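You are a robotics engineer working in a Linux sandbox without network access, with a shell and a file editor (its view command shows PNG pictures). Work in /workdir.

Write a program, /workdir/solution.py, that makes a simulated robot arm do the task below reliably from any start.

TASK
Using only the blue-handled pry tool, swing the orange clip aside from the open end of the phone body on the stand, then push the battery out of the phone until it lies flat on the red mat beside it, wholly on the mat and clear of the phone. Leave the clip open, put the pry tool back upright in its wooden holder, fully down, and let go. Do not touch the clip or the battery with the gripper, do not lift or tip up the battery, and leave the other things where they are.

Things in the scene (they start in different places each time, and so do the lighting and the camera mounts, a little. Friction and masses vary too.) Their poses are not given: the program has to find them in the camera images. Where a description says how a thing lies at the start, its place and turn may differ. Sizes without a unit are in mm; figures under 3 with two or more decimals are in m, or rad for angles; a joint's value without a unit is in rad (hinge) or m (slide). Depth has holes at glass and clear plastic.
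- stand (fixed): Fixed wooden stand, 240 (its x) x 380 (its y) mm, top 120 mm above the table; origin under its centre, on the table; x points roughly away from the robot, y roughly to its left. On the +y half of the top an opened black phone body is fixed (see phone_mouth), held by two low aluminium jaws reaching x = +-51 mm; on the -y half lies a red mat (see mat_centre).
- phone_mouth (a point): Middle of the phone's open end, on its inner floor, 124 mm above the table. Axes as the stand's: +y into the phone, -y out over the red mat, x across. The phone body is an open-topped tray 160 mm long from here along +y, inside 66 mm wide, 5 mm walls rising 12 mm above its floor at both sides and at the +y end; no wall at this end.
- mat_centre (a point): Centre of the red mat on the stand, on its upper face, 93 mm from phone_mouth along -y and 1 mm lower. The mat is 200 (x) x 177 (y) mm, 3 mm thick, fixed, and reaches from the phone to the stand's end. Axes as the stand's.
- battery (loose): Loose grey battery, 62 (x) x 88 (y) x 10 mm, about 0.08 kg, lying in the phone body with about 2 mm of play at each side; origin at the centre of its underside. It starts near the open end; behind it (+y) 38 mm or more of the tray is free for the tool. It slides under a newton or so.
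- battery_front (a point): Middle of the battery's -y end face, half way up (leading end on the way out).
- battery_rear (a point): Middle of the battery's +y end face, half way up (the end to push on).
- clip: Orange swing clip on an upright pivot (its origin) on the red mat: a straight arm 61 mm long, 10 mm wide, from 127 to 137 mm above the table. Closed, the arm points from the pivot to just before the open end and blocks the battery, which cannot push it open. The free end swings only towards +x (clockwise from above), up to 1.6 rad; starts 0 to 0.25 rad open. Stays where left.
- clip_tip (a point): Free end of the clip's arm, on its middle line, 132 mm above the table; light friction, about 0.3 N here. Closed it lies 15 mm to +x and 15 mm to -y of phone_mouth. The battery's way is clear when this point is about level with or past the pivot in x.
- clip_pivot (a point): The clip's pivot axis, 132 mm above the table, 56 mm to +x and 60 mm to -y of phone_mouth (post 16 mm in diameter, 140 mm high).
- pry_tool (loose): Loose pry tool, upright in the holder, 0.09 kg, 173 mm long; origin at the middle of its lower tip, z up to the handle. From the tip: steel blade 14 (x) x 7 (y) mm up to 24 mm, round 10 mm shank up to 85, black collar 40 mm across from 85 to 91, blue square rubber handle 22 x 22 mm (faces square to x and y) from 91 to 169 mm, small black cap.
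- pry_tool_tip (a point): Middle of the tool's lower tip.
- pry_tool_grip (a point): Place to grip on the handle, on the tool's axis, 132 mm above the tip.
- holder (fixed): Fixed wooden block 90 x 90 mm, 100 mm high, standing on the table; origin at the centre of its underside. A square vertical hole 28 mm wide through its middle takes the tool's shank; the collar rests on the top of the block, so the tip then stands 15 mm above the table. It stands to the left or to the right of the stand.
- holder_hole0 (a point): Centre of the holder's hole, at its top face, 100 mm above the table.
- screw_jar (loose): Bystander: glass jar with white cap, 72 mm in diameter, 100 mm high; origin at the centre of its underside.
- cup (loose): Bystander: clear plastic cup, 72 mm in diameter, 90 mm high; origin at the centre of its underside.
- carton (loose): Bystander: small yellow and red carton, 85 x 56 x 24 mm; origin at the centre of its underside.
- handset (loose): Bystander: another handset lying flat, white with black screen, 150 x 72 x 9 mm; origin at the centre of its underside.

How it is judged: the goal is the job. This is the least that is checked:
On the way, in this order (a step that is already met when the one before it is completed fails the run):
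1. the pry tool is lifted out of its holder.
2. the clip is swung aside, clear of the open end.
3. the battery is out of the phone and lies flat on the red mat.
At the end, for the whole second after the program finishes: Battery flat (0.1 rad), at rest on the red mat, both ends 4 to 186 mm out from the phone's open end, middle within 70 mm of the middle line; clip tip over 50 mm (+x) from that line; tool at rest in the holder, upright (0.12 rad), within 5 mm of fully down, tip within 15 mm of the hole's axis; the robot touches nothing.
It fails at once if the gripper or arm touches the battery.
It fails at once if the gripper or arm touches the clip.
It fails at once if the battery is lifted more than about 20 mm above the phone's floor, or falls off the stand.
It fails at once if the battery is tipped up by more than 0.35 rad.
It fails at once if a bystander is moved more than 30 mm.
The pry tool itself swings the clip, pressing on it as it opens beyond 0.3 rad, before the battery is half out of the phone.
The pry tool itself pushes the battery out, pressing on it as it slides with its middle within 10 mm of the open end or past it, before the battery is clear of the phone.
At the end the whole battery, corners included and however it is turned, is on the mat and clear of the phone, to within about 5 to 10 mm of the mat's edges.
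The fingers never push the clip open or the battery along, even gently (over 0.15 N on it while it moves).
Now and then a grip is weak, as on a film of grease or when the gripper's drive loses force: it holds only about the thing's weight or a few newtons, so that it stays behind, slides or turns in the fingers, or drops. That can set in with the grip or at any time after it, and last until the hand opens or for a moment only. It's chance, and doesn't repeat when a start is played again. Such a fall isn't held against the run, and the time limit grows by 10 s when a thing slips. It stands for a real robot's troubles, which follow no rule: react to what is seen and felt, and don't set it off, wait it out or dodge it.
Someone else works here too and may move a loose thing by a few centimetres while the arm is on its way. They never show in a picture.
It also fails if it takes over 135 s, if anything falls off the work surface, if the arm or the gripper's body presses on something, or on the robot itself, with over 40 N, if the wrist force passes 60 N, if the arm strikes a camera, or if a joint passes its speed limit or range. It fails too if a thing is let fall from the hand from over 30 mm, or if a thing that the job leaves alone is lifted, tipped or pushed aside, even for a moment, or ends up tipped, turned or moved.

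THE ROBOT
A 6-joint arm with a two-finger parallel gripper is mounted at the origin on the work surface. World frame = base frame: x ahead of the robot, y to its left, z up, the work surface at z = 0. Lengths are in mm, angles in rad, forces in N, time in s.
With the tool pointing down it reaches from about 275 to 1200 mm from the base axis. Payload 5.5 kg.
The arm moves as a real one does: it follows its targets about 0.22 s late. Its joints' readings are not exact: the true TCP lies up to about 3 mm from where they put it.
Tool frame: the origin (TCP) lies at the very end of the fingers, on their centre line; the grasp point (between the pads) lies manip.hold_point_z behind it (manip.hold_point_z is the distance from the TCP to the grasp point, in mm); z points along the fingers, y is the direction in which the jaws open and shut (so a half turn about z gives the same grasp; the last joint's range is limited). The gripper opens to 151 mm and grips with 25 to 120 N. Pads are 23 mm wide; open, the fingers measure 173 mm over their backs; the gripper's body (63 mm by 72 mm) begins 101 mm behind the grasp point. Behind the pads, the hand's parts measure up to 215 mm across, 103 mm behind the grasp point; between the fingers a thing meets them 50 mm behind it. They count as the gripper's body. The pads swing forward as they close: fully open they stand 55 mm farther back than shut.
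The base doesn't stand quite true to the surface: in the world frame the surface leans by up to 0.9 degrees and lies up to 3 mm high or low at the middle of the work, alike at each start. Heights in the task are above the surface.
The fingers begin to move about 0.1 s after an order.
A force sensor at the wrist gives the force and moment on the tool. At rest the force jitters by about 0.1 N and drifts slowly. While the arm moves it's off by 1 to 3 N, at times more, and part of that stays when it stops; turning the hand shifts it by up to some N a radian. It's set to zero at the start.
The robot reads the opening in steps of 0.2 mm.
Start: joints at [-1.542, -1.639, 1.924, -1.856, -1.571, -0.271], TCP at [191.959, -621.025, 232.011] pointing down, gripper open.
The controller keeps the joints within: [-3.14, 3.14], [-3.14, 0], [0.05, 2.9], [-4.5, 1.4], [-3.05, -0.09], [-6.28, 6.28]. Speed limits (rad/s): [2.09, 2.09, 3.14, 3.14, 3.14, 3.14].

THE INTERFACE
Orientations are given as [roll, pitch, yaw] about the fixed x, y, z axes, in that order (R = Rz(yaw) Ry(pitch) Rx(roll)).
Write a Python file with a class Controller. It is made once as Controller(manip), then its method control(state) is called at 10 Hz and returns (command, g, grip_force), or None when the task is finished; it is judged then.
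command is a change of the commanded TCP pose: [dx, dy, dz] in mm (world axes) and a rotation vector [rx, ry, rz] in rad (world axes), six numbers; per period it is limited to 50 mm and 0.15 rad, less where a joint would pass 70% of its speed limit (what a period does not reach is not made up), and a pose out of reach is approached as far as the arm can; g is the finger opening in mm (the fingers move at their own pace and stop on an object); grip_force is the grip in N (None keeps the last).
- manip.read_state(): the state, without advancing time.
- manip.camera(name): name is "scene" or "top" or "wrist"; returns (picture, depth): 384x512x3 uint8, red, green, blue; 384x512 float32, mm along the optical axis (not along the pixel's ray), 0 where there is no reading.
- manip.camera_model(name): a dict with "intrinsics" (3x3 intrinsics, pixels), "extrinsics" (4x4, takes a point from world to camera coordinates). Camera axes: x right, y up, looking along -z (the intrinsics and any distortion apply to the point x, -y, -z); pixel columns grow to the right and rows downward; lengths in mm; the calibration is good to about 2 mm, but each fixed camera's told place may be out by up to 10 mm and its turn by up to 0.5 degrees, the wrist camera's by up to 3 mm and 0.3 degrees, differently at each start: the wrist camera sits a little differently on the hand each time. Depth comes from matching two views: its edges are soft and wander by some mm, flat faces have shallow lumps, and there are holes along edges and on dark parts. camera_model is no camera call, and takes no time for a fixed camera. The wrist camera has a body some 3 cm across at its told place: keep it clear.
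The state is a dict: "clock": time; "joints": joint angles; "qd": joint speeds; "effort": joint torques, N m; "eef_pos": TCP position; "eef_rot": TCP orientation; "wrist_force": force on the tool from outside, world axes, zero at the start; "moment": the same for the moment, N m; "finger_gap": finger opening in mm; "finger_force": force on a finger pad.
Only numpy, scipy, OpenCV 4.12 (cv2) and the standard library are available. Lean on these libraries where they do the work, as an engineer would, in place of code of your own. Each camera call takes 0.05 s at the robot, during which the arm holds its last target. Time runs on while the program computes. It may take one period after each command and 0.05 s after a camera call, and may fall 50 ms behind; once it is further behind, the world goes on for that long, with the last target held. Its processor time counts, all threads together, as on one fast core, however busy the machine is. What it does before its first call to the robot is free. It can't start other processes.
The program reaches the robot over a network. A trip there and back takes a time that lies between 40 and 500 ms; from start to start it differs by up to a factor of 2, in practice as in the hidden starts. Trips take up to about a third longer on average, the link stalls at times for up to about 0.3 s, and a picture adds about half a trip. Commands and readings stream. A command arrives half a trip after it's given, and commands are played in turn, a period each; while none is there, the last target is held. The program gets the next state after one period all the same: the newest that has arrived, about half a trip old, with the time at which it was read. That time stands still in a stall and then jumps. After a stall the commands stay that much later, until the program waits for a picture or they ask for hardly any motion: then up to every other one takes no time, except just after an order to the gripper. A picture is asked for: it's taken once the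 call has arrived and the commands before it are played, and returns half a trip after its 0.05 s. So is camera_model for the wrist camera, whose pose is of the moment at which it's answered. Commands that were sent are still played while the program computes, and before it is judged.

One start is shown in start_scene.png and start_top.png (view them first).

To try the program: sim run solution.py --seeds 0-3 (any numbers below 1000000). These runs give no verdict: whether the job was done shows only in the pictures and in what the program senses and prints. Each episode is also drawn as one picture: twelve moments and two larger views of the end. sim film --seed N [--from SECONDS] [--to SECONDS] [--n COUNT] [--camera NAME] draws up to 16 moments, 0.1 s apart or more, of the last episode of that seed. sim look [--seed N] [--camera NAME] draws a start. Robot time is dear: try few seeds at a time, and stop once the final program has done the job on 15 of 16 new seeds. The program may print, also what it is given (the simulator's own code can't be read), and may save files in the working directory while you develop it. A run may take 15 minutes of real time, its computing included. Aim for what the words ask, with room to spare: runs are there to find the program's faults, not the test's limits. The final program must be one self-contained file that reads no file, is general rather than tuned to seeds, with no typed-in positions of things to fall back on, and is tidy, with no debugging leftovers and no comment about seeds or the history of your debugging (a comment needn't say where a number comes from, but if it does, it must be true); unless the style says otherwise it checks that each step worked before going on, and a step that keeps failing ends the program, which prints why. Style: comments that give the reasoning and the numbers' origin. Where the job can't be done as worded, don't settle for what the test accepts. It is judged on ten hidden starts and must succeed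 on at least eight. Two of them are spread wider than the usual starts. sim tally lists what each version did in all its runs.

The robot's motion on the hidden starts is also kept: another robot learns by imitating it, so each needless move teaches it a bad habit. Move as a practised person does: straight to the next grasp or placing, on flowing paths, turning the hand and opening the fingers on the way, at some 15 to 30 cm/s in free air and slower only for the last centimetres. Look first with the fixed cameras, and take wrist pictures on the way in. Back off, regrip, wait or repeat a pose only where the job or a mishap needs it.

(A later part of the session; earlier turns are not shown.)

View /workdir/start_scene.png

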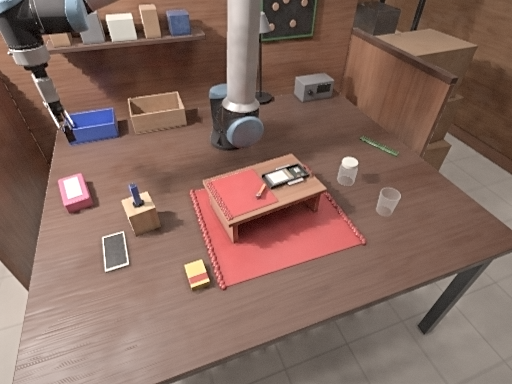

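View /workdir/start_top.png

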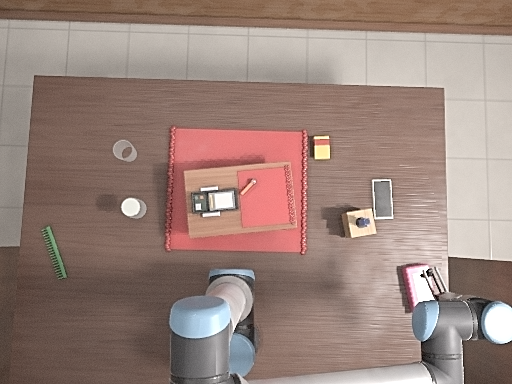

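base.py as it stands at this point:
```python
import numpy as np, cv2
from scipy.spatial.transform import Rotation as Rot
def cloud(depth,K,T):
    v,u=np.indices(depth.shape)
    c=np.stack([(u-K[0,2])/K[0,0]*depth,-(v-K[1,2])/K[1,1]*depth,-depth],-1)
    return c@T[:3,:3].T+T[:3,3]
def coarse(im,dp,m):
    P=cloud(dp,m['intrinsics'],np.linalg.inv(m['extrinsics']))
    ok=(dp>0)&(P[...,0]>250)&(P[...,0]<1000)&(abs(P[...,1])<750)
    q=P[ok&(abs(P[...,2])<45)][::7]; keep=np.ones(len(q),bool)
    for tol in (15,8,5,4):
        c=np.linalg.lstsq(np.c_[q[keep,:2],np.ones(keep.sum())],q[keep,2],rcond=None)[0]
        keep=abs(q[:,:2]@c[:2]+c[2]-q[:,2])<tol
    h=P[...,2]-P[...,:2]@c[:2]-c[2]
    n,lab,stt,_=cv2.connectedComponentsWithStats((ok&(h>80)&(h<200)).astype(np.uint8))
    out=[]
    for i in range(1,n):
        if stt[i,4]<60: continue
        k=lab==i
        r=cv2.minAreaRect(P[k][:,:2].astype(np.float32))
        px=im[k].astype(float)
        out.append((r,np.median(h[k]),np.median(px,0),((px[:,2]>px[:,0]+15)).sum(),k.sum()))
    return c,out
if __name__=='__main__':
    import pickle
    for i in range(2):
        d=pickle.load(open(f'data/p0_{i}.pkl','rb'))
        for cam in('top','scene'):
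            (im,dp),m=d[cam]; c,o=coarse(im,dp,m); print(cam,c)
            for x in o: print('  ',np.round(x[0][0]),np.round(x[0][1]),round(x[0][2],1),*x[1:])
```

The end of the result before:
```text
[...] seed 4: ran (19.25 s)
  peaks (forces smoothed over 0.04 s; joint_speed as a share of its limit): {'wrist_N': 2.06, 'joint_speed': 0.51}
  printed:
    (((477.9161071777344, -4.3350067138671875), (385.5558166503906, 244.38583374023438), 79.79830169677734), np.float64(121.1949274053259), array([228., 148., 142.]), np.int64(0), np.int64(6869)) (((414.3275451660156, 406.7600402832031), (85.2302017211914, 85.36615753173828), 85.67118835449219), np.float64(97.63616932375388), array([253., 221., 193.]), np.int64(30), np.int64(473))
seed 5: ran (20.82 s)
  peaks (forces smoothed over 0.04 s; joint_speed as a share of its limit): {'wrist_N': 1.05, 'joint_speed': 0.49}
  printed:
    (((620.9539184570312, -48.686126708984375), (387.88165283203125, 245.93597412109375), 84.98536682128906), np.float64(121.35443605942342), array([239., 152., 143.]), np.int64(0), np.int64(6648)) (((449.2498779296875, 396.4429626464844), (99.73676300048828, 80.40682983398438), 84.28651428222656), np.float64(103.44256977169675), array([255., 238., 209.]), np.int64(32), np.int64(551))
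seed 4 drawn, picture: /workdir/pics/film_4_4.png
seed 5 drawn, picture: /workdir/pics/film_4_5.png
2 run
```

```bash
cd /workdir; cat > v1.py <<'E'
import pickle,numpy as np,cv2
from base import *
np.set_printoptions(precision=2,suppress=True,linewidth=150)
for i in range(2):
    log,pics=pickle.load(open(f'data/p1_{i}.pkl','rb'))
    rows=[]
    for (im,dp),st,m in pics[1:]:
        T=np.linalg.inv(m['extrinsics'])
        H=np.eye(4);H[:3,:3]=Rot.from_euler('xyz',st['eef_rot']).as_matrix();H[:3,3]=st['eef_pos']
        print(st['eef_pos'],(np.linalg.inv(H)@T)[:3].ravel(),st['finger_gap'])
        z=cloud(dp,m['intrinsics'],T)[...,2]
        v=cv2.applyColorMap(np.clip((z-85)/70*255,0,255).astype(np.uint8),cv2.COLORMAP_JET); v[dp==0]=0
        rows.append(np.vstack([im[...,::-1],v]))
    cv2.imwrite(f'pics/a{i}.png',np.hstack(rows))
    if i==0:
        for st,p in log[:75]: print(round(st['clock'],2),st['eef_pos'],p,st['wrist_force'],st['finger_gap'])
E
python3 v1.py
```

View /workdir/pics/a0.png

View /workdir/pics/a1.png

```text
[414.33 406.75 250.01] [   0.      0.93    0.35   96.65    1.     -0.     -0.     22.72    0.      0.35   -0.93 -222.89] 54.912
[394.32 406.75 215.  ] [   0.      0.93    0.35   96.66    1.     -0.     -0.     22.72    0.      0.35   -0.93 -222.9 ] 54.912
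[487.91 -49.33 275.  ] [   0.      0.93    0.35   96.66    1.     -0.     -0.     22.73   -0.      0.35   -0.93 -222.9 ] 22.08
[477.91 105.65 275.01] [   0.      0.93    0.35   96.66    1.     -0.     -0.     22.72    0.      0.35   -0.93 -222.89] 22.08
0.0 [ 191.96 -621.02  232.  ] [ 192.18 -620.01  232.02] [0. 0. 0.] 150.72
0.55 [ 191.96 -621.02  232.02] [ 192.84 -616.97  232.07] [ 0.06  0.01 -0.01] 150.72
0.65 [ 191.96 -621.02  231.99] [ 193.93 -611.92  232.16] [-0.02  0.08  0.07] 150.72
0.74 [ 191.96 -621.03  232.01] [ 195.46 -604.87  232.29] [0.03 0.04 0.07] 150.72
0.81 [ 191.96 -621.03  232.03] [ 197.4  -595.87  232.44] [0.06 0.07 0.06] 150.72
0.93 [ 191.98 -621.    232.02] [ 199.77 -584.93  232.64] [0.01 0.06 0.  ] 150.72
1.04 [ 192.07 -620.55  232.01] [ 202.54 -572.11  232.86] [-0.04 -0.1  -0.02] 140.736
1.15 [ 192.43 -618.85  232.03] [ 205.71 -557.45  233.12] [ 0.01 -0.11  0.26] 125.56800000000001
1.24 [ 193.05 -615.97  232.08] [ 209.27 -541.02  233.4 ] [ 0.38 -0.43  0.04] 109.632
1.33 [ 194.   -611.57  232.16] [ 213.2  -522.88  233.72] [ 0.33 -0.4   0.21] 91.392
1.42 [ 195.17 -606.19  232.28] [ 217.48 -503.09  234.07] [ 0.72 -0.65 -0.32] 76.60799999999999
1.54 [ 197.49 -595.61  232.51] [ 222.1  -481.74  234.44] [ 0.11 -0.91 -0.64] 56.64
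1.62 [ 199.37 -586.98  232.7 ] [ 227.04 -458.91  234.84] [-0.08 -0.84 -0.03] 54.912
1.73 [ 202.16 -574.22  232.96] [ 232.27 -434.7   235.27] [ 0.16 -0.77 -0.55] 54.912
1.84 [ 205.45 -559.2   233.31] [ 237.79 -409.19  235.71] [ 0.77 -0.4   0.2 ] 54.912
1.95 [ 209.25 -541.95  233.7 ] [ 243.57 -382.49  236.18] [-0.29 -0.39  0.77] 54.912
2.04 [ 212.82 -525.69  234.06] [ 249.58 -354.7   236.67] [ 0.03 -0.54  0.47] 54.912
2.14 [ 217.06 -506.36  234.48] [ 255.81 -325.93  237.17] [-0.32  1.1   0.22] 54.912
2.24 [ 221.68 -485.43  234.93] [ 262.22 -296.3   237.69] [-0.29 -0.7  -0.01] 54.912
2.34 [ 226.63 -463.    235.4 ] [ 268.79 -265.93  238.22] [ 0.01 -0.18 -0.17] 54.912
2.44 [ 231.9  -439.18  235.9 ] [ 275.49 -234.93  238.76] [ 0.09 -0.53  0.27] 54.912
2.55 [ 237.94 -411.88  236.43] [ 282.31 -203.42  239.32] [-0.32 -0.71 -0.22] 54.912
2.64 [ 243.32 -387.68  236.92] [ 289.21 -171.54  239.87] [-0.03 -0.4   1.28] 54.912
2.73 [ 248.91 -362.55  237.39] [ 296.16 -139.4   240.44] [ 0.66 -0.04  0.24] 54.912
2.81 [ 253.64 -341.35  237.76] [ 303.14 -107.13  241.  ] [-0.45 -0.51 -0.  ] 54.912
2.93 [ 261.8  -304.92  238.39] [310.13 -74.86 241.57] [-0.31  0.97  0.77] 54.912
3.05 [ 269.7  -269.81  238.95] [317.08 -42.72 242.13] [ 0.03 -0.51 -1.46] 54.912
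3.13 [ 275.48 -244.22  239.35] [323.98 -10.84 242.69] [0.04 1.21 0.92] 54.912
3.23 [ 282.51 -212.99  239.77] [330.79  20.67 243.24] [ 0.92  0.01 -0.65] 54.912
3.35 [ 290.82 -176.08  240.27] [337.5   51.67 243.78] [1.36 0.6  0.5 ] 54.912
3.45 [ 297.97 -144.16  240.69] [344.07  82.05 244.31] [ 2.03 -0.74  0.15] 54.912
3.54 [ 304.48 -114.81  241.09] [350.48 111.67 244.83] [ 0.46  0.01 -0.08] 54.912
3.64 [311.52 -82.83 241.54] [356.71 140.44 245.34] [-0.07  1.22 -1.75] 54.912
3.74 [318.45 -51.   242.1 ] [362.72 168.23 245.82] [ 0.58 -0.37  0.02] 54.912
3.85 [325.81 -16.8  242.73] [368.5  194.93 246.29] [-0.25 -0.21  0.61] 54.912
3.94 [331.93  11.79 243.29] [374.02 220.44 246.74] [-0.53 -0.3  -0.91] 54.912
3.97 [333.59  19.52 243.45] [379.25 244.65 247.16] [ 0.09 -1.2  -0.95] 54.912
3.97 [333.59  19.52 243.45] [384.19 267.48 247.56] [ 0.09 -1.2  -0.95] 54.912
4.24 [351.16 102.34 245.2 ] [388.81 288.83 247.94] [ 0.38 -1.03 -1.32] 54.912
4.33 [356.59 128.42 245.71] [393.09 308.62 248.28] [ 1.11  1.85 -0.75] 54.912
4.43 [360.17 149.09 245.9 ] [397.02 326.76 248.6 ] [ 0.86 -0.1  -0.1 ] 54.912
4.54 [363.38 166.33 246.08] [400.58 343.2  248.89] [ 0.2  -0.43 -1.  ] 54.912
4.65 [368.2  187.94 246.6 ] [403.75 357.85 249.14] [ 1.35 -0.72 -0.27] 54.912
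4.73 [372.39 206.67 247.05] [406.52 370.67 249.37] [ 1.33 -1.07 -0.01] 54.912
4.83 [377.46 229.87 247.52] [408.89 381.61 249.56] [1.26 0.32 1.35] 54.912
4.95 [383.17 256.5  248.01] [410.83 390.62 249.72] [-0.3   0.54  0.01] 54.912
5.04 [387.37 276.46 248.34] [412.36 397.66 249.84] [ 0.83  0.43 -0.32] 54.912
5.14 [391.65 296.95 248.63] [413.45 402.71 249.93] [ 0.68  1.23 -0.2 ] 54.912
5.25 [395.91 317.44 248.93] [414.11 405.75 249.98] [ 1.36  0.12 -0.62] 54.912
5.34 [399.19 333.26 249.14] [414.33 406.76 250.  ] [-0.25 -0.06 -0.14] 54.912
5.43 [402.14 347.61 249.32] [414.33 406.76 250.  ] [-0.09  0.24 -0.68] 54.912
5.52 [404.58 359.34 249.47] [414.33 406.76 250.  ] [ 0.74  0.55 -0.76] 54.912
5.64 [407.7  374.52 249.65] [414.33 406.76 250.  ] [0.8  0.91 0.2 ] 54.912
5.74 [409.77 384.5  249.76] [414.33 406.76 250.  ] [ 1.26 -0.16  0.51] 54.912
5.83 [411.18 391.32 249.83] [414.33 406.76 250.  ] [ 0.4  -0.18  0.17] 54.912
5.93 [412.57 398.15 249.9 ] [414.33 406.76 250.  ] [ 0.36  0.04 -0.33] 54.912
6.04 [413.48 402.62 249.98] [414.33 406.76 250.  ] [ 0.76  0.23 -0.26] 54.912
6.15 [413.96 405.   249.97] [414.33 406.76 250.  ] [ 0.61  0.08 -0.34] 54.912
6.24 [414.15 405.94 249.98] [413.72 406.76 248.94] [ 0.47 -0.04  0.04] 54.912
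7.4 [414.33 406.75 250.01] [411.99 406.76 245.91] [ 0.54 -0.31  0.23] 54.912
7.5 [414.32 406.75 250.  ] [409.33 406.76 241.25] [ 0.48 -0.27  0.14] 54.912
7.61 [414.32 406.76 250.02] [406.06 406.76 235.54] [ 0.44 -0.23  0.17] 54.912
7.71 [414.32 406.76 250.01] [402.59 406.76 229.46] [ 0.48 -0.28  0.3 ] 54.912
7.79 [414.33 406.76 250.  ] [399.33 406.76 223.75] [ 0.67 -0.25  0.29] 54.912
7.89 [414.13 406.77 249.66] [396.67 406.76 219.09] [ 0.83 -0.07  0.14] 54.912
7.99 [413.49 406.78 248.5 ] [394.93 406.76 216.06] [0.6  0.35 0.23] 54.912
8.1 [411.92 406.79 245.72] [394.33 406.76 215.  ] [ 0.55 -0.43  0.  ] 54.912
8.2 [409.64 406.8  241.72] [394.33 406.76 215.  ] [ 0.79 -0.41  0.08] 54.912
8.3 [406.77 406.8  236.69] [394.33 406.76 215.  ] [0.72 0.42 0.49] 54.912
8.4 [403.61 406.78 231.17] [394.33 406.76 215.  ] [-0.06  0.11 -0.26] 54.912
8.51 [400.33 406.77 225.45] [394.33 406.76 215.  ] [-0.36  0.08 -0.42] 54.912
8.59 [398.14 406.76 221.68] [394.33 406.76 215.  ] [ 0.12 -0.46 -0.56] 54.912
8.7 [396.12 406.73 218.17] [394.33 406.76 215.  ] [ 0.46  0.   -0.32] 54.912
8.8 [395.1  406.74 216.41] [394.33 406.76 215.  ] [ 0.62  0.01 -0.01] 54.912
8.91 [394.63 406.75 215.57] [394.33 406.76 215.  ] [0.57 0.02 0.14] 54.912
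[449.24 396.45 250.  ] [   0.      0.93    0.35   96.66    1.     -0.     -0.     22.73    0.      0.35   -0.93 -222.9 ] 54.912
[429.25 396.45 215.01] [   0.      0.93    0.35   96.66    1.     -0.     -0.     22.72   -0.      0.35   -0.93 -222.88] 54.912
[630.94 -93.69 274.99] [   0.      0.93    0.35   96.66    1.     -0.     -0.     22.72    0.      0.35   -0.93 -222.9 ] 22.08
[620.95  61.31 275.  ] [   0.      0.93    0.35   96.66    1.     -0.     -0.     22.72    0.      0.35   -0.93 -222.89] 22.08
```

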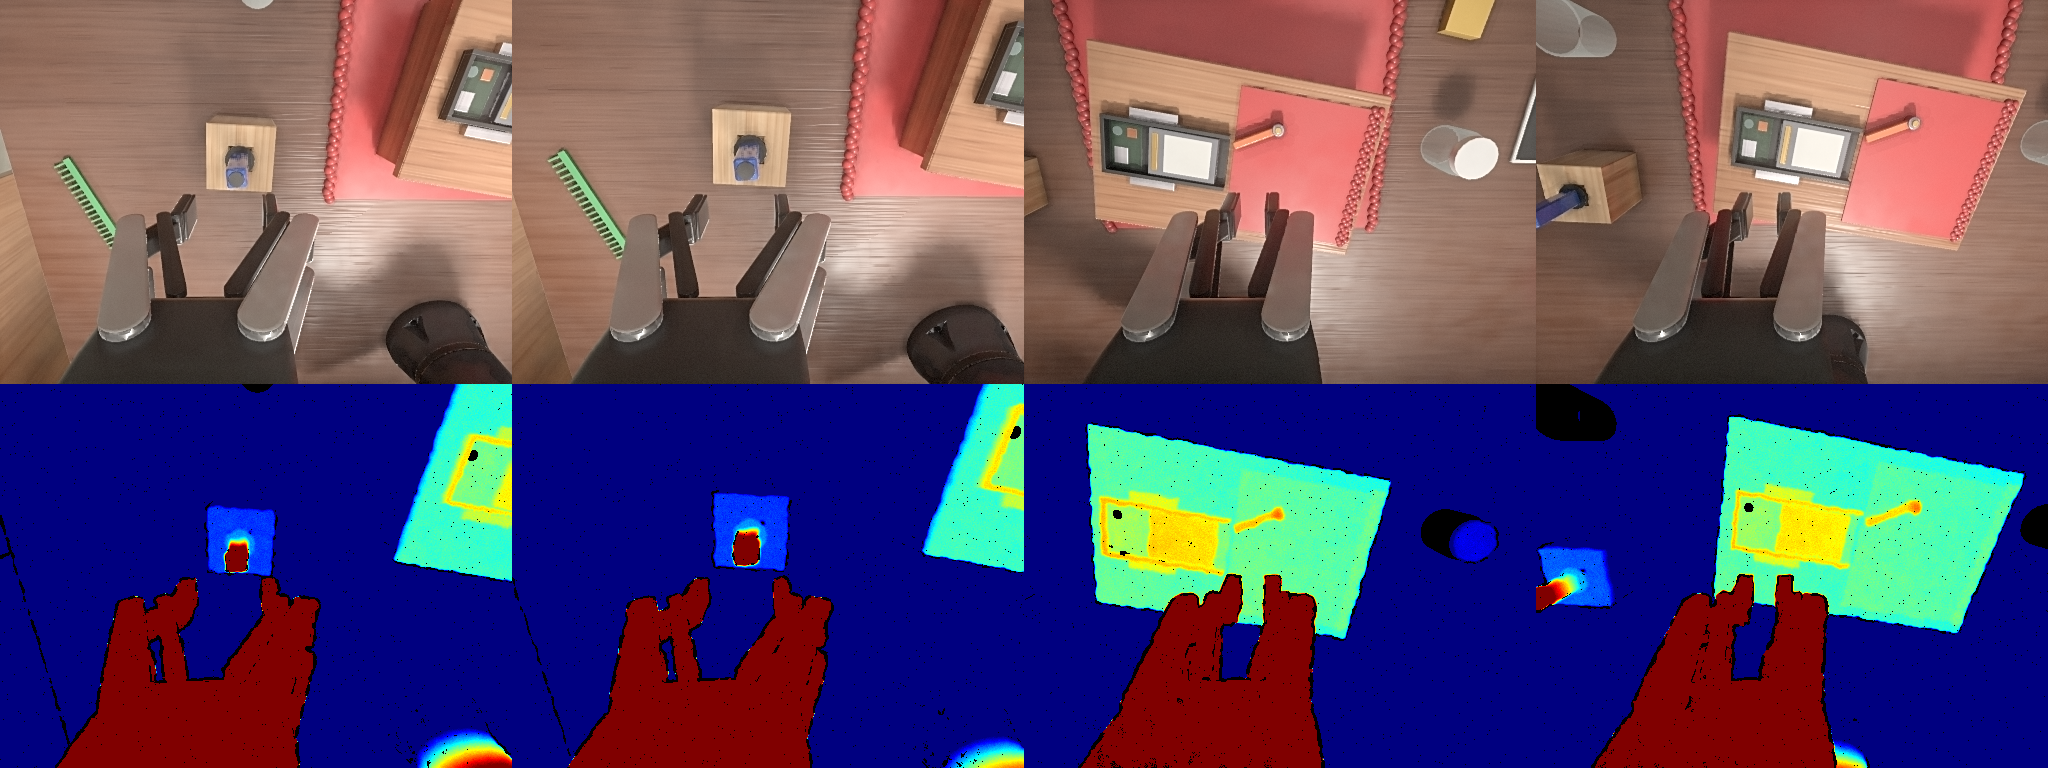

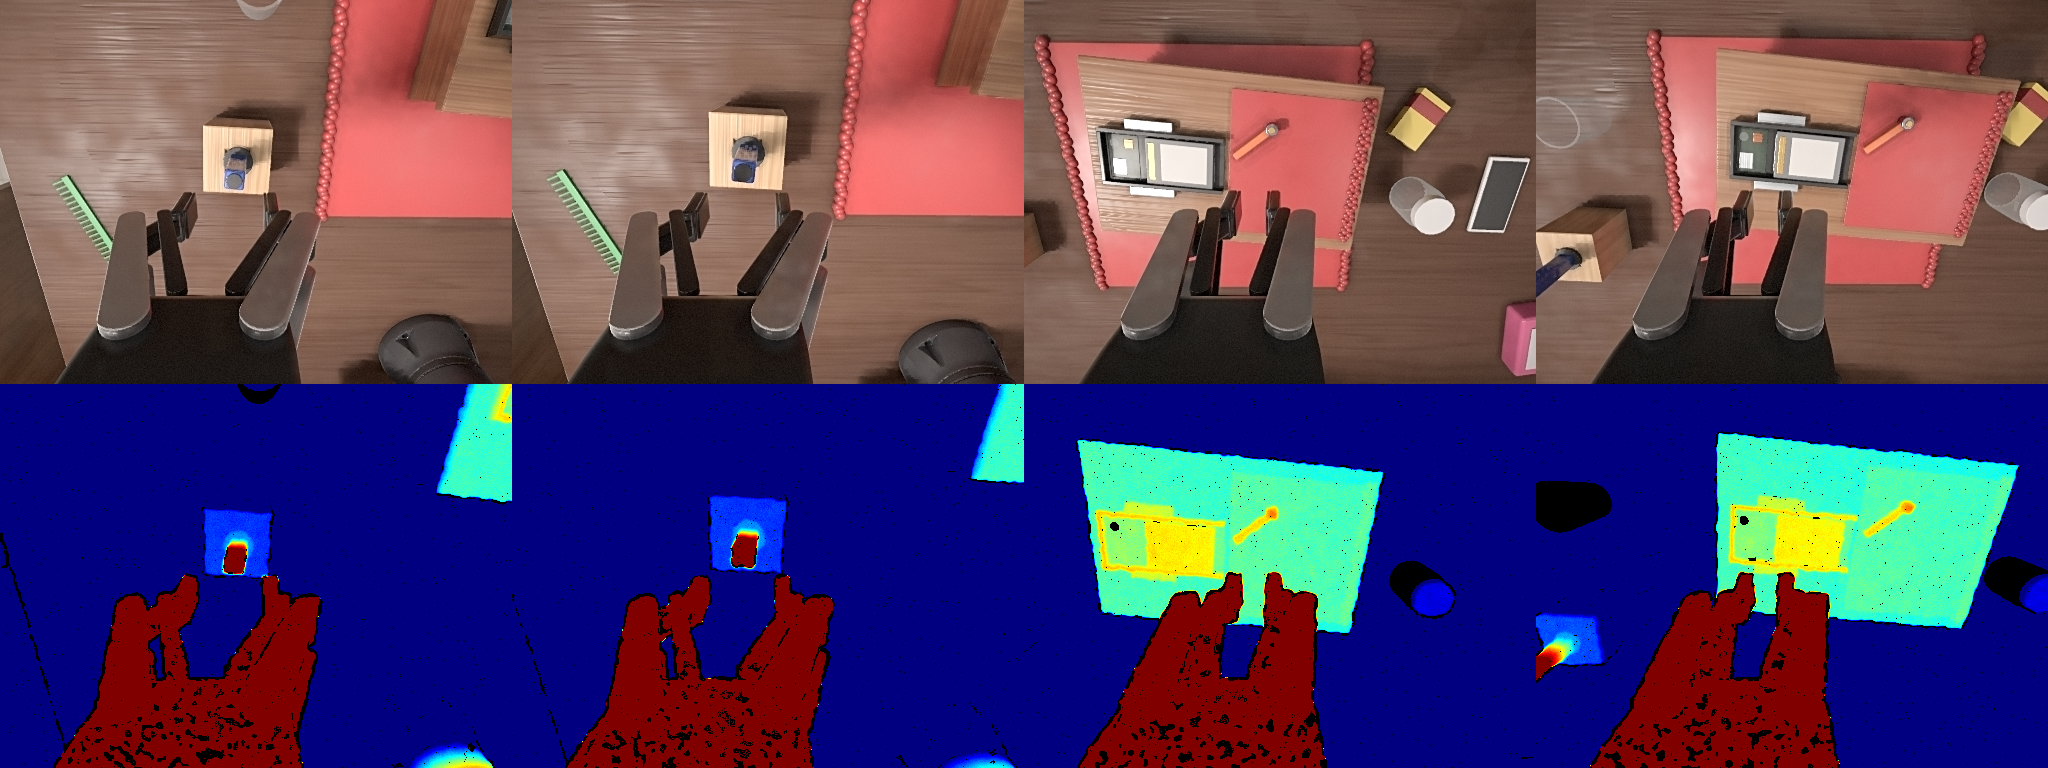

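```bash
cd /workdir; cat > v2.py <<'E'
import pickle,numpy as np,cv2
from base import *
rows=[]
for i in range(2):
    log,pics=pickle.load(open(f'data/p1_{i}.pkl','rb'))
    r=[]
    for k,(x0,y0,w,lo,hi) in ((1,(195,110,90,95,195)),(2,(195,100,90,95,195)),(3,(65,70,240,115,143))):
        (im,dp),st,m=pics[k]
        z=cloud(dp,m['intrinsics'],np.linalg.inv(m['extrinsics']))[...,2]
        v=cv2.applyColorMap(np.clip((z-lo)/(hi-lo)*255,0,255).astype(np.uint8),cv2.COLORMAP_JET); v[dp==0]=0
        h=90 if w==90 else 135
        r.append(np.vstack([cv2.resize(a[y0:y0+h,x0:x0+w],(int(w*360/h),360),interpolation=cv2.INTER_CUBIC) for a in (im[...,::-1],v)]))
    rows.append(np.hstack(r))
cv2.imwrite('pics/a0.png',np.vstack(rows))
E
python3 v2.py
```

View /workdir/pics/a0.png

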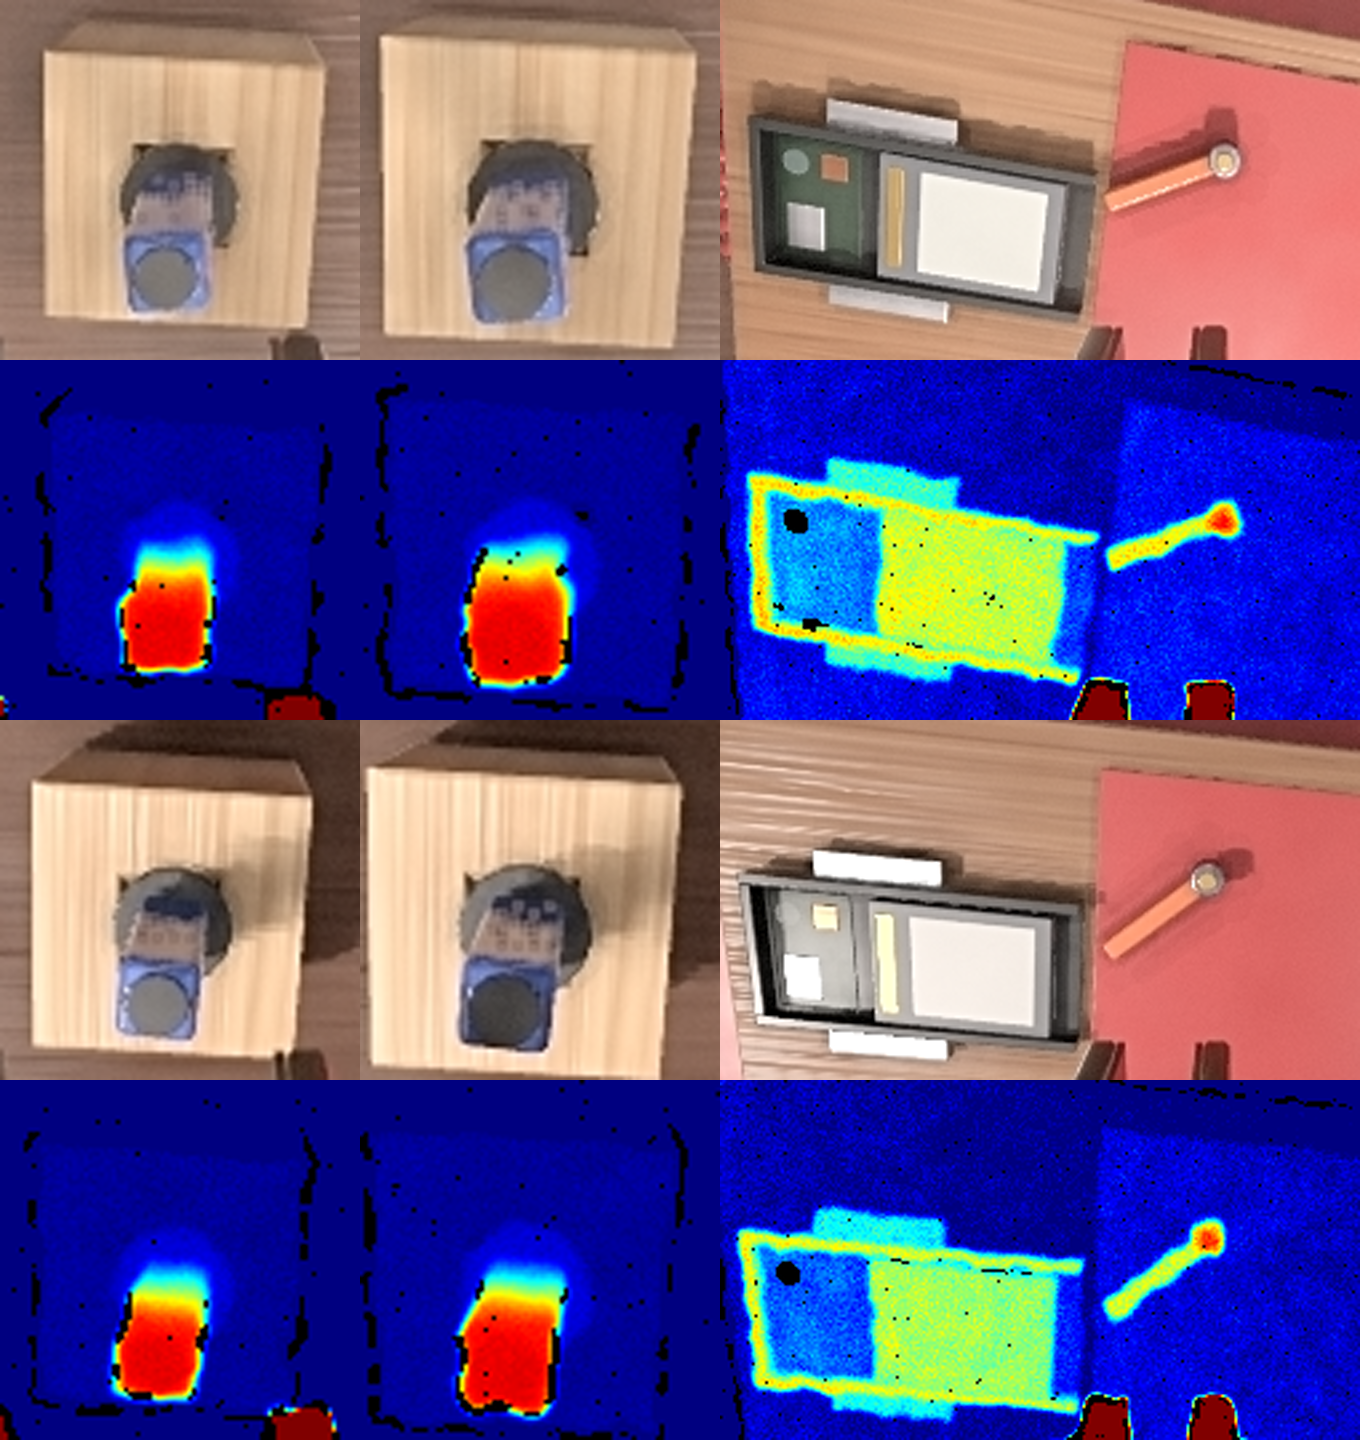

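```bash
cd /workdir; cat > core.py <<'E'
import cv2
import numpy as np
from scipy import ndimage, optimize
from scipy.spatial.transform import Rotation

cv2.setNumThreads(1)

PIVOT = np.array([56.0, -60.0])
CLIP_SHUT = np.arctan2(45.0, -41.0)
TURN_AS_MM = 220.0
ACCEL = 600.0
FAST, NEAR, SLOW = 280.0, 140.0, 60.0

class Failure(Exception):
    pass

def rot2(a):
    return np.array([[np.cos(a), -np.sin(a)], [np.sin(a), np.cos(a)]])

def heading(a):
    return np.array([np.cos(a), np.sin(a)])

def nearest(angle, to, period):
    return to + (angle - to + period / 2) % period - period / 2

def hand_rotation(pose):
    return Rotation.from_euler("xyz", [np.pi, pose[4], pose[3]])

def hand_frame(state):
    frame = np.eye(4)
    frame[:3, :3] = Rotation.from_euler("xyz", state["eef_rot"]).as_matrix()
    frame[:3, 3] = state["eef_pos"]
    return frame

def fit_plane(points, tolerances):
    """z = a x + b y + c"""
    basis = np.c_[points[:, :2], np.ones(len(points))]
    plane = np.array([0.0, 0.0, np.median(points[:, 2])])
    for tolerance in tolerances:
        keep = abs(basis @ plane - points[:, 2]) < tolerance
        plane = np.linalg.lstsq(basis[keep], points[keep, 2], rcond=None)[0]
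    return plane

class View:
    def __init__(self, picture, depth, intrinsics, pose):
        self.rgb = picture.astype(np.float32)
        self.k, self.pose = intrinsics, pose
        self.valid = depth > 0
        v, u = np.indices(depth.shape, dtype=np.float32)
        k = intrinsics
        rays = np.stack([(u - k[0, 2]) / k[0, 0], (k[1, 2] - v) / k[1, 1], -np.ones_like(u)], -1)
        self.points = ((rays * depth[..., None]) @ pose[:3, :3].T + pose[:3, 3]).astype(np.float32)
        r, g, b = np.moveaxis(self.rgb, -1, 0)
        self.blue = (b - np.maximum(r, g)) / (b + 20)

    def height(self, plane):
        return self.points[..., 2] - self.points[..., :2] @ plane[:2] - plane[2]

    def within(self, xy, radius):
        return self.valid & (np.hypot(self.points[..., 0] - xy[0], self.points[..., 1] - xy[1]) < radius)

    def sample(self, image, points):
        c = (points - self.pose[:3, 3]) @ self.pose[:3, :3]
        u = self.k[0, 2] - self.k[0, 0] * c[..., 0] / c[..., 2]
        v = self.k[1, 2] + self.k[1, 1] * c[..., 1] / c[..., 2]
        return cv2.remap(image.astype(np.float32, copy=False), np.atleast_2d(u).astype(np.float32), np.atleast_2d(v).astype(np.float32), cv2.INTER_LINEAR)

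class Site:
    """planar frame"""
    def __init__(self, xy, yaw, plane):
        self.xy, self.yaw, self.plane = np.array(xy, float), yaw, plane

    def world(self, xy, height=0.0):
        xy = np.asarray(xy) @ rot2(self.yaw).T + self.xy
        z = xy @ self.plane[:2] + self.plane[2] + height
        return np.concatenate([xy, np.asarray(z)[..., None]], -1)

    def local(self, point):
        return (np.asarray(point)[..., :2] - self.xy) @ rot2(self.yaw)

def grid(x_range, y_range, step=1.0):
    return np.stack(np.meshgrid(np.arange(x_range[0], x_range[1] + step / 2, step),
                                np.arange(y_range[0], y_range[1] + step / 2, step), indexing="ij"), -1)

def box(xy, half_x, half_y, centre=(0, 0)):
    return (abs(xy[..., 0] - centre[0]) <= half_x) & (abs(xy[..., 1] - centre[1]) <= half_y)

def match(view, image, site, height, cells, plus, minus, reach, turns):
    """best pose of a template."""
    step = cells[1, 0, 0] - cells[0, 0, 0]
    template = (plus / plus.sum() - minus / minus.sum()).astype(np.float32)
    area = grid((cells[0, 0, 0] - reach[0], cells[-1, -1, 0] + reach[0]),
                (cells[0, 0, 1] - reach[1], cells[-1, -1, 1] + reach[1]), step)
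    image = image.astype(np.float32)
    found = []
    for turn in turns:
        trial = Site(site.xy, site.yaw + turn, site.plane)
        scores = cv2.matchTemplate(view.sample(image, trial.world(area, height)), template, cv2.TM_CCORR)
        _, score, _, (col, row) = cv2.minMaxLoc(scores)
        found.append((score, *trial.world(np.array([row, col]) * step - reach)[:2], trial.yaw))
    start = np.array(max(found)[1:])
    used = template != 0
    spots, weights = cells[used][::3], template[used][::3] * 3
    size = np.abs(spots).max()
    def cost(p):
        trial = Site(start[:2] + p[:2], start[2] + p[2] / size, site.plane)
        return -view.sample(image, trial.world(spots, height))[0] @ weights
    best = optimize.minimize(cost, np.zeros(3), method="Nelder-Mead",
                             options=dict(initial_simplex=np.vstack([np.zeros(3), np.eye(3)]), xatol=0.2, fatol=0.01, maxfev=60))
    return Site(start[:2] + best.x[:2], start[2] + best.x[2] / size, site.plane), -best.fun

def survey(view):
    x, y, z = np.moveaxis(view.points, -1, 0)
    bench = view.valid & (x > 230) & (x < 1000) & (abs(y) < 750)
    table = fit_plane(view.points[bench & (abs(z) < 45)][::7], (20, 10, 6, 4))
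    height = view.height(table)
    stand = holder = None
    most_blue = 0
    raised = (bench & (height > 80) & (height < 200)).astype(np.uint8)
    count, labels, stats, _ = cv2.connectedComponentsWithStats(raised)
    for i in np.flatnonzero(stats[1:, cv2.CC_STAT_AREA] > 150) + 1:
        blob = labels == i
        level = np.median(height[blob])
        top = blob & (abs(height - level) < 8)
        centre, size, angle = cv2.minAreaRect(view.points[top][:, :2])
        yaw = nearest(np.radians(angle), 0.0, np.pi / 2)
        if abs(level - 122) < 10 and abs(min(size) - 240) < 40 and abs(max(size) - 380) < 40:
            yaw = nearest(np.radians(angle + (0 if size[0] < size[1] else 90)), 0.0, np.pi)
            stand = Site(centre, yaw, table + [0, 0, 120])
        elif abs(level - 100) < 12 and min(size) > 65 and max(size) < 125:
            blue = np.count_nonzero(ndimage.binary_fill_holes(blob) & (view.blue > 0.08))
            if blue > most_blue:
                most_blue, holder = blue, Site(centre, yaw, table + [0, 0, 100])
    return table, stand, holder

def band(view, plane, low, high):
    h = view.height(plane)
    return view.valid & (h > low) & (h < high)

def relevel(view, site, mask):
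    h = view.height(site.plane)[mask]
    if len(h) < 200:
        raise Failure("surface out of view")
    level = np.median(h)
    return Site(site.xy, site.yaw, site.plane + [0, 0, np.median(h[abs(h - level) < 3])])

def find_holder(view, guess):
    site = relevel(view, guess, view.within(guess.xy, 70) & band(view, guess.plane, -15, 15))
    cells = grid((-53, 53), (-53, 53))
    plus = box(cells, 45, 45) & ~box(cells, 37, 37)
    return match(view, band(view, site.plane, -6, 6), site, 0, cells, plus, ~box(cells, 45, 45), (35, 35), np.arange(-0.3, 0.31, 0.1))

def find_handle(view, holder):
    cells = grid((-15, 15), (-15, 15), 0.5)
    plus = box(cells, 11, 11)
    top = band(view, holder.plane, 74, 100) 
    rim = np.clip(view.blue * 5, 0, 1) * cv2.dilate(top.astype(np.uint8), np.ones((3, 3)))
    plus = box(cells, 11, 11) & (np.hypot(cells[..., 0], cells[..., 1]) > 9.5)
    return match(view, rim, holder, 84, cells, plus, ~plus, (16, 16), np.arange(-0.75, 0.76, 0.15))

def find_phone(view, guess):
    local = guess.local(view.points)
    wood = box(local, 95, 60, (0, 110)) & ~box(local, 70, 200) & band(view, guess.plane, -15, 15)
    site = relevel(view, guess, wood)
    local = site.local(view.points)
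    h = view.height(site.plane)
    flat = view.points[box(local, 110, 175) & band(view, site.plane, -5, 7)].astype(float)
    where = site.local(flat)
    mat = box(where, 75, 55, (0, -85))
    wood = box(where, 100, 65, (0, 100)) & ~box(where, 68, 200)
    flat[mat, 2] -= 3
    site.plane = fit_plane(flat[mat | wood][::3], (6, 3, 2))
    cells = grid((-46, 72), (-76, 168))
    walls = box(cells, 38, 80, (0, 80)) & ~box(cells, 33, 80, (0, 75))
    post = np.hypot(*np.moveaxis(cells - PIVOT, -1, 0))
    plus = walls | (post < 7)
    minus = (box(cells, 45, 87, (0, 80)) & ~box(cells, 39, 81, (0, 80)) & ~box(cells, 40, 10, (5, -5))) | box(cells, 30, 5, (0, 147)) | ((post > 10) & (post < 15))
    return match(view, band(view, site.plane, 11, 25), site, 16, cells, plus, minus, (35, 35), np.arange(-0.09, 0.091, 0.03))

def find_clip(view, phone):
    angles = np.arange(-0.1, 1.75, 0.02)
    spots = PIVOT + heading(CLIP_SHUT - angles).T[:, None] * np.arange(14, 54, 2.0)[None, :, None]
    scores = view.sample(band(view, phone.plane, 10, 22), phone.world(spots, 17)).mean(1)
    scores = ndimage.gaussian_filter1d(scores, 3)
    return angles[scores.argmax()], scores.max()

def find_battery(view, phone):
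    h = band(view, phone.plane, 9.5, 19)
    local = phone.local(view.points)
    h &= ~((local[..., 1] > -2) & ((abs(local[..., 0]) > 32) | (local[..., 1] > 151)))
    cells = grid((-38, 38), (-52, 52))
    plus = box(cells, 31, 44)
    return match(view, h, Site(phone.world((0, -30))[:2], phone.yaw, phone.plane), 13.5, cells, plus, ~plus, (50, 140), np.arange(-0.6, 0.61, 0.2))

def plan(start, legs):
    scale = np.array([1, 1, 1, TURN_AS_MM, TURN_AS_MM])
    corners = [start * scale] + [np.asarray(leg[0]) * scale for leg in legs]
    path, limit = [corners[0]], [0.0]
    for i, (_, speed, blend) in enumerate(legs, 1):
        before, corner = corners[i - 1], corners[i]
        enter = leave = corner
        if i < len(legs):
            after = corners[i + 1]
            back, ahead = np.linalg.norm(before - corner), np.linalg.norm(after - corner)
            enter = corner + (before - corner) * min(blend, np.linalg.norm(path[-1] - corner)) / max(back, 1e-6)
            leave = corner + (after - corner) * min(blend, ahead * (0.9 if i + 1 == len(legs) else 0.6)) / max(ahead, 1e-6)
        n = int(np.linalg.norm(enter - path[-1])) + 1
        path += list(np.linspace(path[-1], enter, n + 1)[1:])
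        limit += [speed] * n
        if i < len(legs):
            n = int(np.linalg.norm(leave - enter)) + 2
            t = np.linspace(0, 1, n + 1)[1:, None]
            path += list((1 - t) ** 2 * enter + 2 * t * (1 - t) * corner + t ** 2 * leave)
            limit += list(np.linspace(speed, legs[i][1], n))
    path, limit = np.array(path), np.array(limit)
    keep = np.r_[True, np.linalg.norm(np.diff(path, axis=0), axis=1) > 1e-4]
    path, limit = path[keep], limit[keep]
    if len(path) < 4:
        return path[-1:] / scale
    steps = np.diff(path, axis=0)
    ds = np.linalg.norm(steps, axis=1)
    bend = np.linalg.norm(np.diff(steps / ds[:, None], axis=0), axis=1) / ((ds[1:] + ds[:-1]) / 2)
    limit[1:-1] = np.minimum(limit[1:-1], np.sqrt(1.5 * ACCEL / np.maximum(bend, 1e-9)))
    limit[-1] = 0.0
    s = np.r_[0, np.cumsum(ds)]
    v2 = np.minimum.accumulate(limit ** 2 - 2 * ACCEL * s) + 2 * ACCEL * s
    v2 = np.minimum.accumulate((v2 + 2 * ACCEL * s)[::-1])[::-1] - 2 * ACCEL * s
    v = np.sqrt(np.maximum(v2, 0))
    t = np.r_[0, np.cumsum(2 * ds / (v[1:] + v[:-1]))]
    ticks = np.linspace(0, t[-1], int(np.ceil(t[-1] / 0.1)) + 1)[1:]
    return np.stack([np.interp(ticks, t, column) for column in path.T], 1) / scale
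E
cat > t1.py <<'E'
from core import *
import pickle,time
np.set_printoptions(precision=3,suppress=True)
def V(p):
    (im,dp),st,m=p; return View(im,dp,m['intrinsics'],np.linalg.inv(m['extrinsics']))
def P(n,f,*a):
    t=time.time(); r=f(*a); s=r[0]
    print(' ',n,(s.xy,round(s.yaw,3),s.world((0,0))[2].round(1),s.plane[:2]) if isinstance(s,Site) else s,round(float(r[1]),2),'%dms'%((time.time()-t)*1e3)); return s
for i in range(2):
    log,pics=pickle.load(open(f'data/p1_{i}.pkl','rb'))
    t=time.time();table,stand,holder=survey(V(pics[0])); print(table,stand.xy,stand.yaw,holder.xy,holder.yaw,time.time()-t)
    for k in(1,2):
        v=V(pics[k]); h=P('holder',find_holder,v,holder); P('handle',find_handle,v,h)
    for k in(3,4):
        v=V(pics[k]); ph=P('phone',find_phone,v,stand); P('clip',find_clip,v,ph); b=P('bat',find_battery,v,ph); print('    ',ph.local(b.xy), stand.local(ph.xy))
E
OMP_NUM_THREADS=1 python3 t1.py
```

```text
Traceback (most recent call last):
  File "/workdir/t1.py", line 11, in <module>
    t=time.time();table,stand,holder=survey(V(pics[0])); print(table,stand.xy,stand.yaw,holder.xy,holder.yaw,time.time()-t)
                                     ~~~~~~^^^^^^^^^^^^
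  File "/workdir/core.py", line 125, in survey
    centre, size, angle = cv2.minAreaRect(view.points[top][:, :2])
                          ~~~~~~~~~~~~~~~^^^^^^^^^^^^^^^^^^^^^^^^^
cv2.error: OpenCV(4.12.0) /io/opencv/modules/imgproc/src/convhull.cpp:143: error: (-215:Assertion failed) total >= 0 && (depth == CV_32F || depth == CV_32S) in function 'convexHull'
```

```bash
cd /workdir; python3 - <<'E'
s=open('core.py').read()
s=s.replace("""        top = blob & (abs(height - level) < 8)
        centre, size, angle = cv2.minAreaRect(view.points[top][:, :2])""","""        top = blob & (abs(height - level) < 8)
        if top.sum() < 100:
            continue
        centre, size, angle = cv2.minAreaRect(view.points[top][:, :2].copy())""")
open('core.py','w').write(s)
E
OMP_NUM_THREADS=1 python3 t1.py
```

```text
[ -0.002   0.008 -11.508] [473.602  -8.815] -0.16987372487233898 [416.38 407.09] -0.1080949123271715 0.03563809394836426
  holder (array([416.263, 404.813]), np.float64(-0.067), np.float64(97.7), array([-0.002,  0.008])) 0.7 30ms
  handle (array([416.105, 404.896]), np.float64(0.054), np.float64(97.7), array([-0.002,  0.008])) 0.4 16ms
  holder (array([416.312, 404.724]), np.float64(-0.051), np.float64(97.6), array([-0.002,  0.008])) 0.72 25ms
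  handle (array([415.866, 404.5  ]), np.float64(0.037), np.float64(97.6), array([-0.002,  0.008])) 0.46 10ms
  phone (array([484.253,  -2.74 ]), np.float64(-0.18), np.float64(116.1), array([-0.004,  0.013])) 0.87 48ms
  clip 0.28 0.95 1ms
  bat (array([494.98 ,  54.816]), np.float64(-0.177), np.float64(116.8), array([-0.004,  0.013])) 0.95 35ms
     [ 0.251 58.547] [9.471 7.788]
  phone (array([483.646,  -1.586]), np.float64(-0.172), np.float64(115.2), array([-0.005,  0.012])) 0.8 47ms
  clip 0.22000000000000006 0.97 1ms
  bat (array([494.136,  56.296]), np.float64(-0.175), np.float64(115.8), array([-0.005,  0.012])) 0.96 30ms
     [ 0.411 58.824] [8.678 8.823]
[-0.004  0.005  2.605] [615.797 -49.111] -0.09060726502916694 [450.315 393.714] -0.010926417320376913 0.02204728126525879
  holder (array([447.833, 399.427]), np.float64(-0.06), np.float64(97.4), array([-0.004,  0.005])) 0.69 27ms
  handle (array([448.874, 396.883]), np.float64(-0.116), np.float64(97.4), array([-0.004,  0.005])) 0.38 11ms
  holder (array([448.097, 398.826]), np.float64(-0.052), np.float64(97.5), array([-0.004,  0.005])) 0.75 26ms
  handle (array([448.7 , 397.46]), np.float64(-0.125), np.float64(97.5), array([-0.004,  0.005])) 0.38 10ms
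  phone (array([623.298, -42.008]), np.float64(-0.092), np.float64(114.9), array([-0.001,  0.01 ])) 0.91 47ms
  clip 0.020000000000000018 0.97 1ms
  bat (array([628.54,  15.52]), np.float64(-0.101), np.float64(115.5), array([-0.001,  0.01 ])) 0.94 32ms
     [-0.071 57.767] [6.828 7.752]
  phone (array([620.775, -41.503]), np.float64(-0.095), np.float64(114.4), array([-0.004,  0.01 ])) 0.83 50ms
  clip 0.020000000000000018 0.97 1ms
  bat (array([626.206,  15.894]), np.float64(-0.101), np.float64(115.0), array([-0.004,  0.01 ])) 0.93 33ms
     [-0.066 57.653] [4.27  8.028]
```

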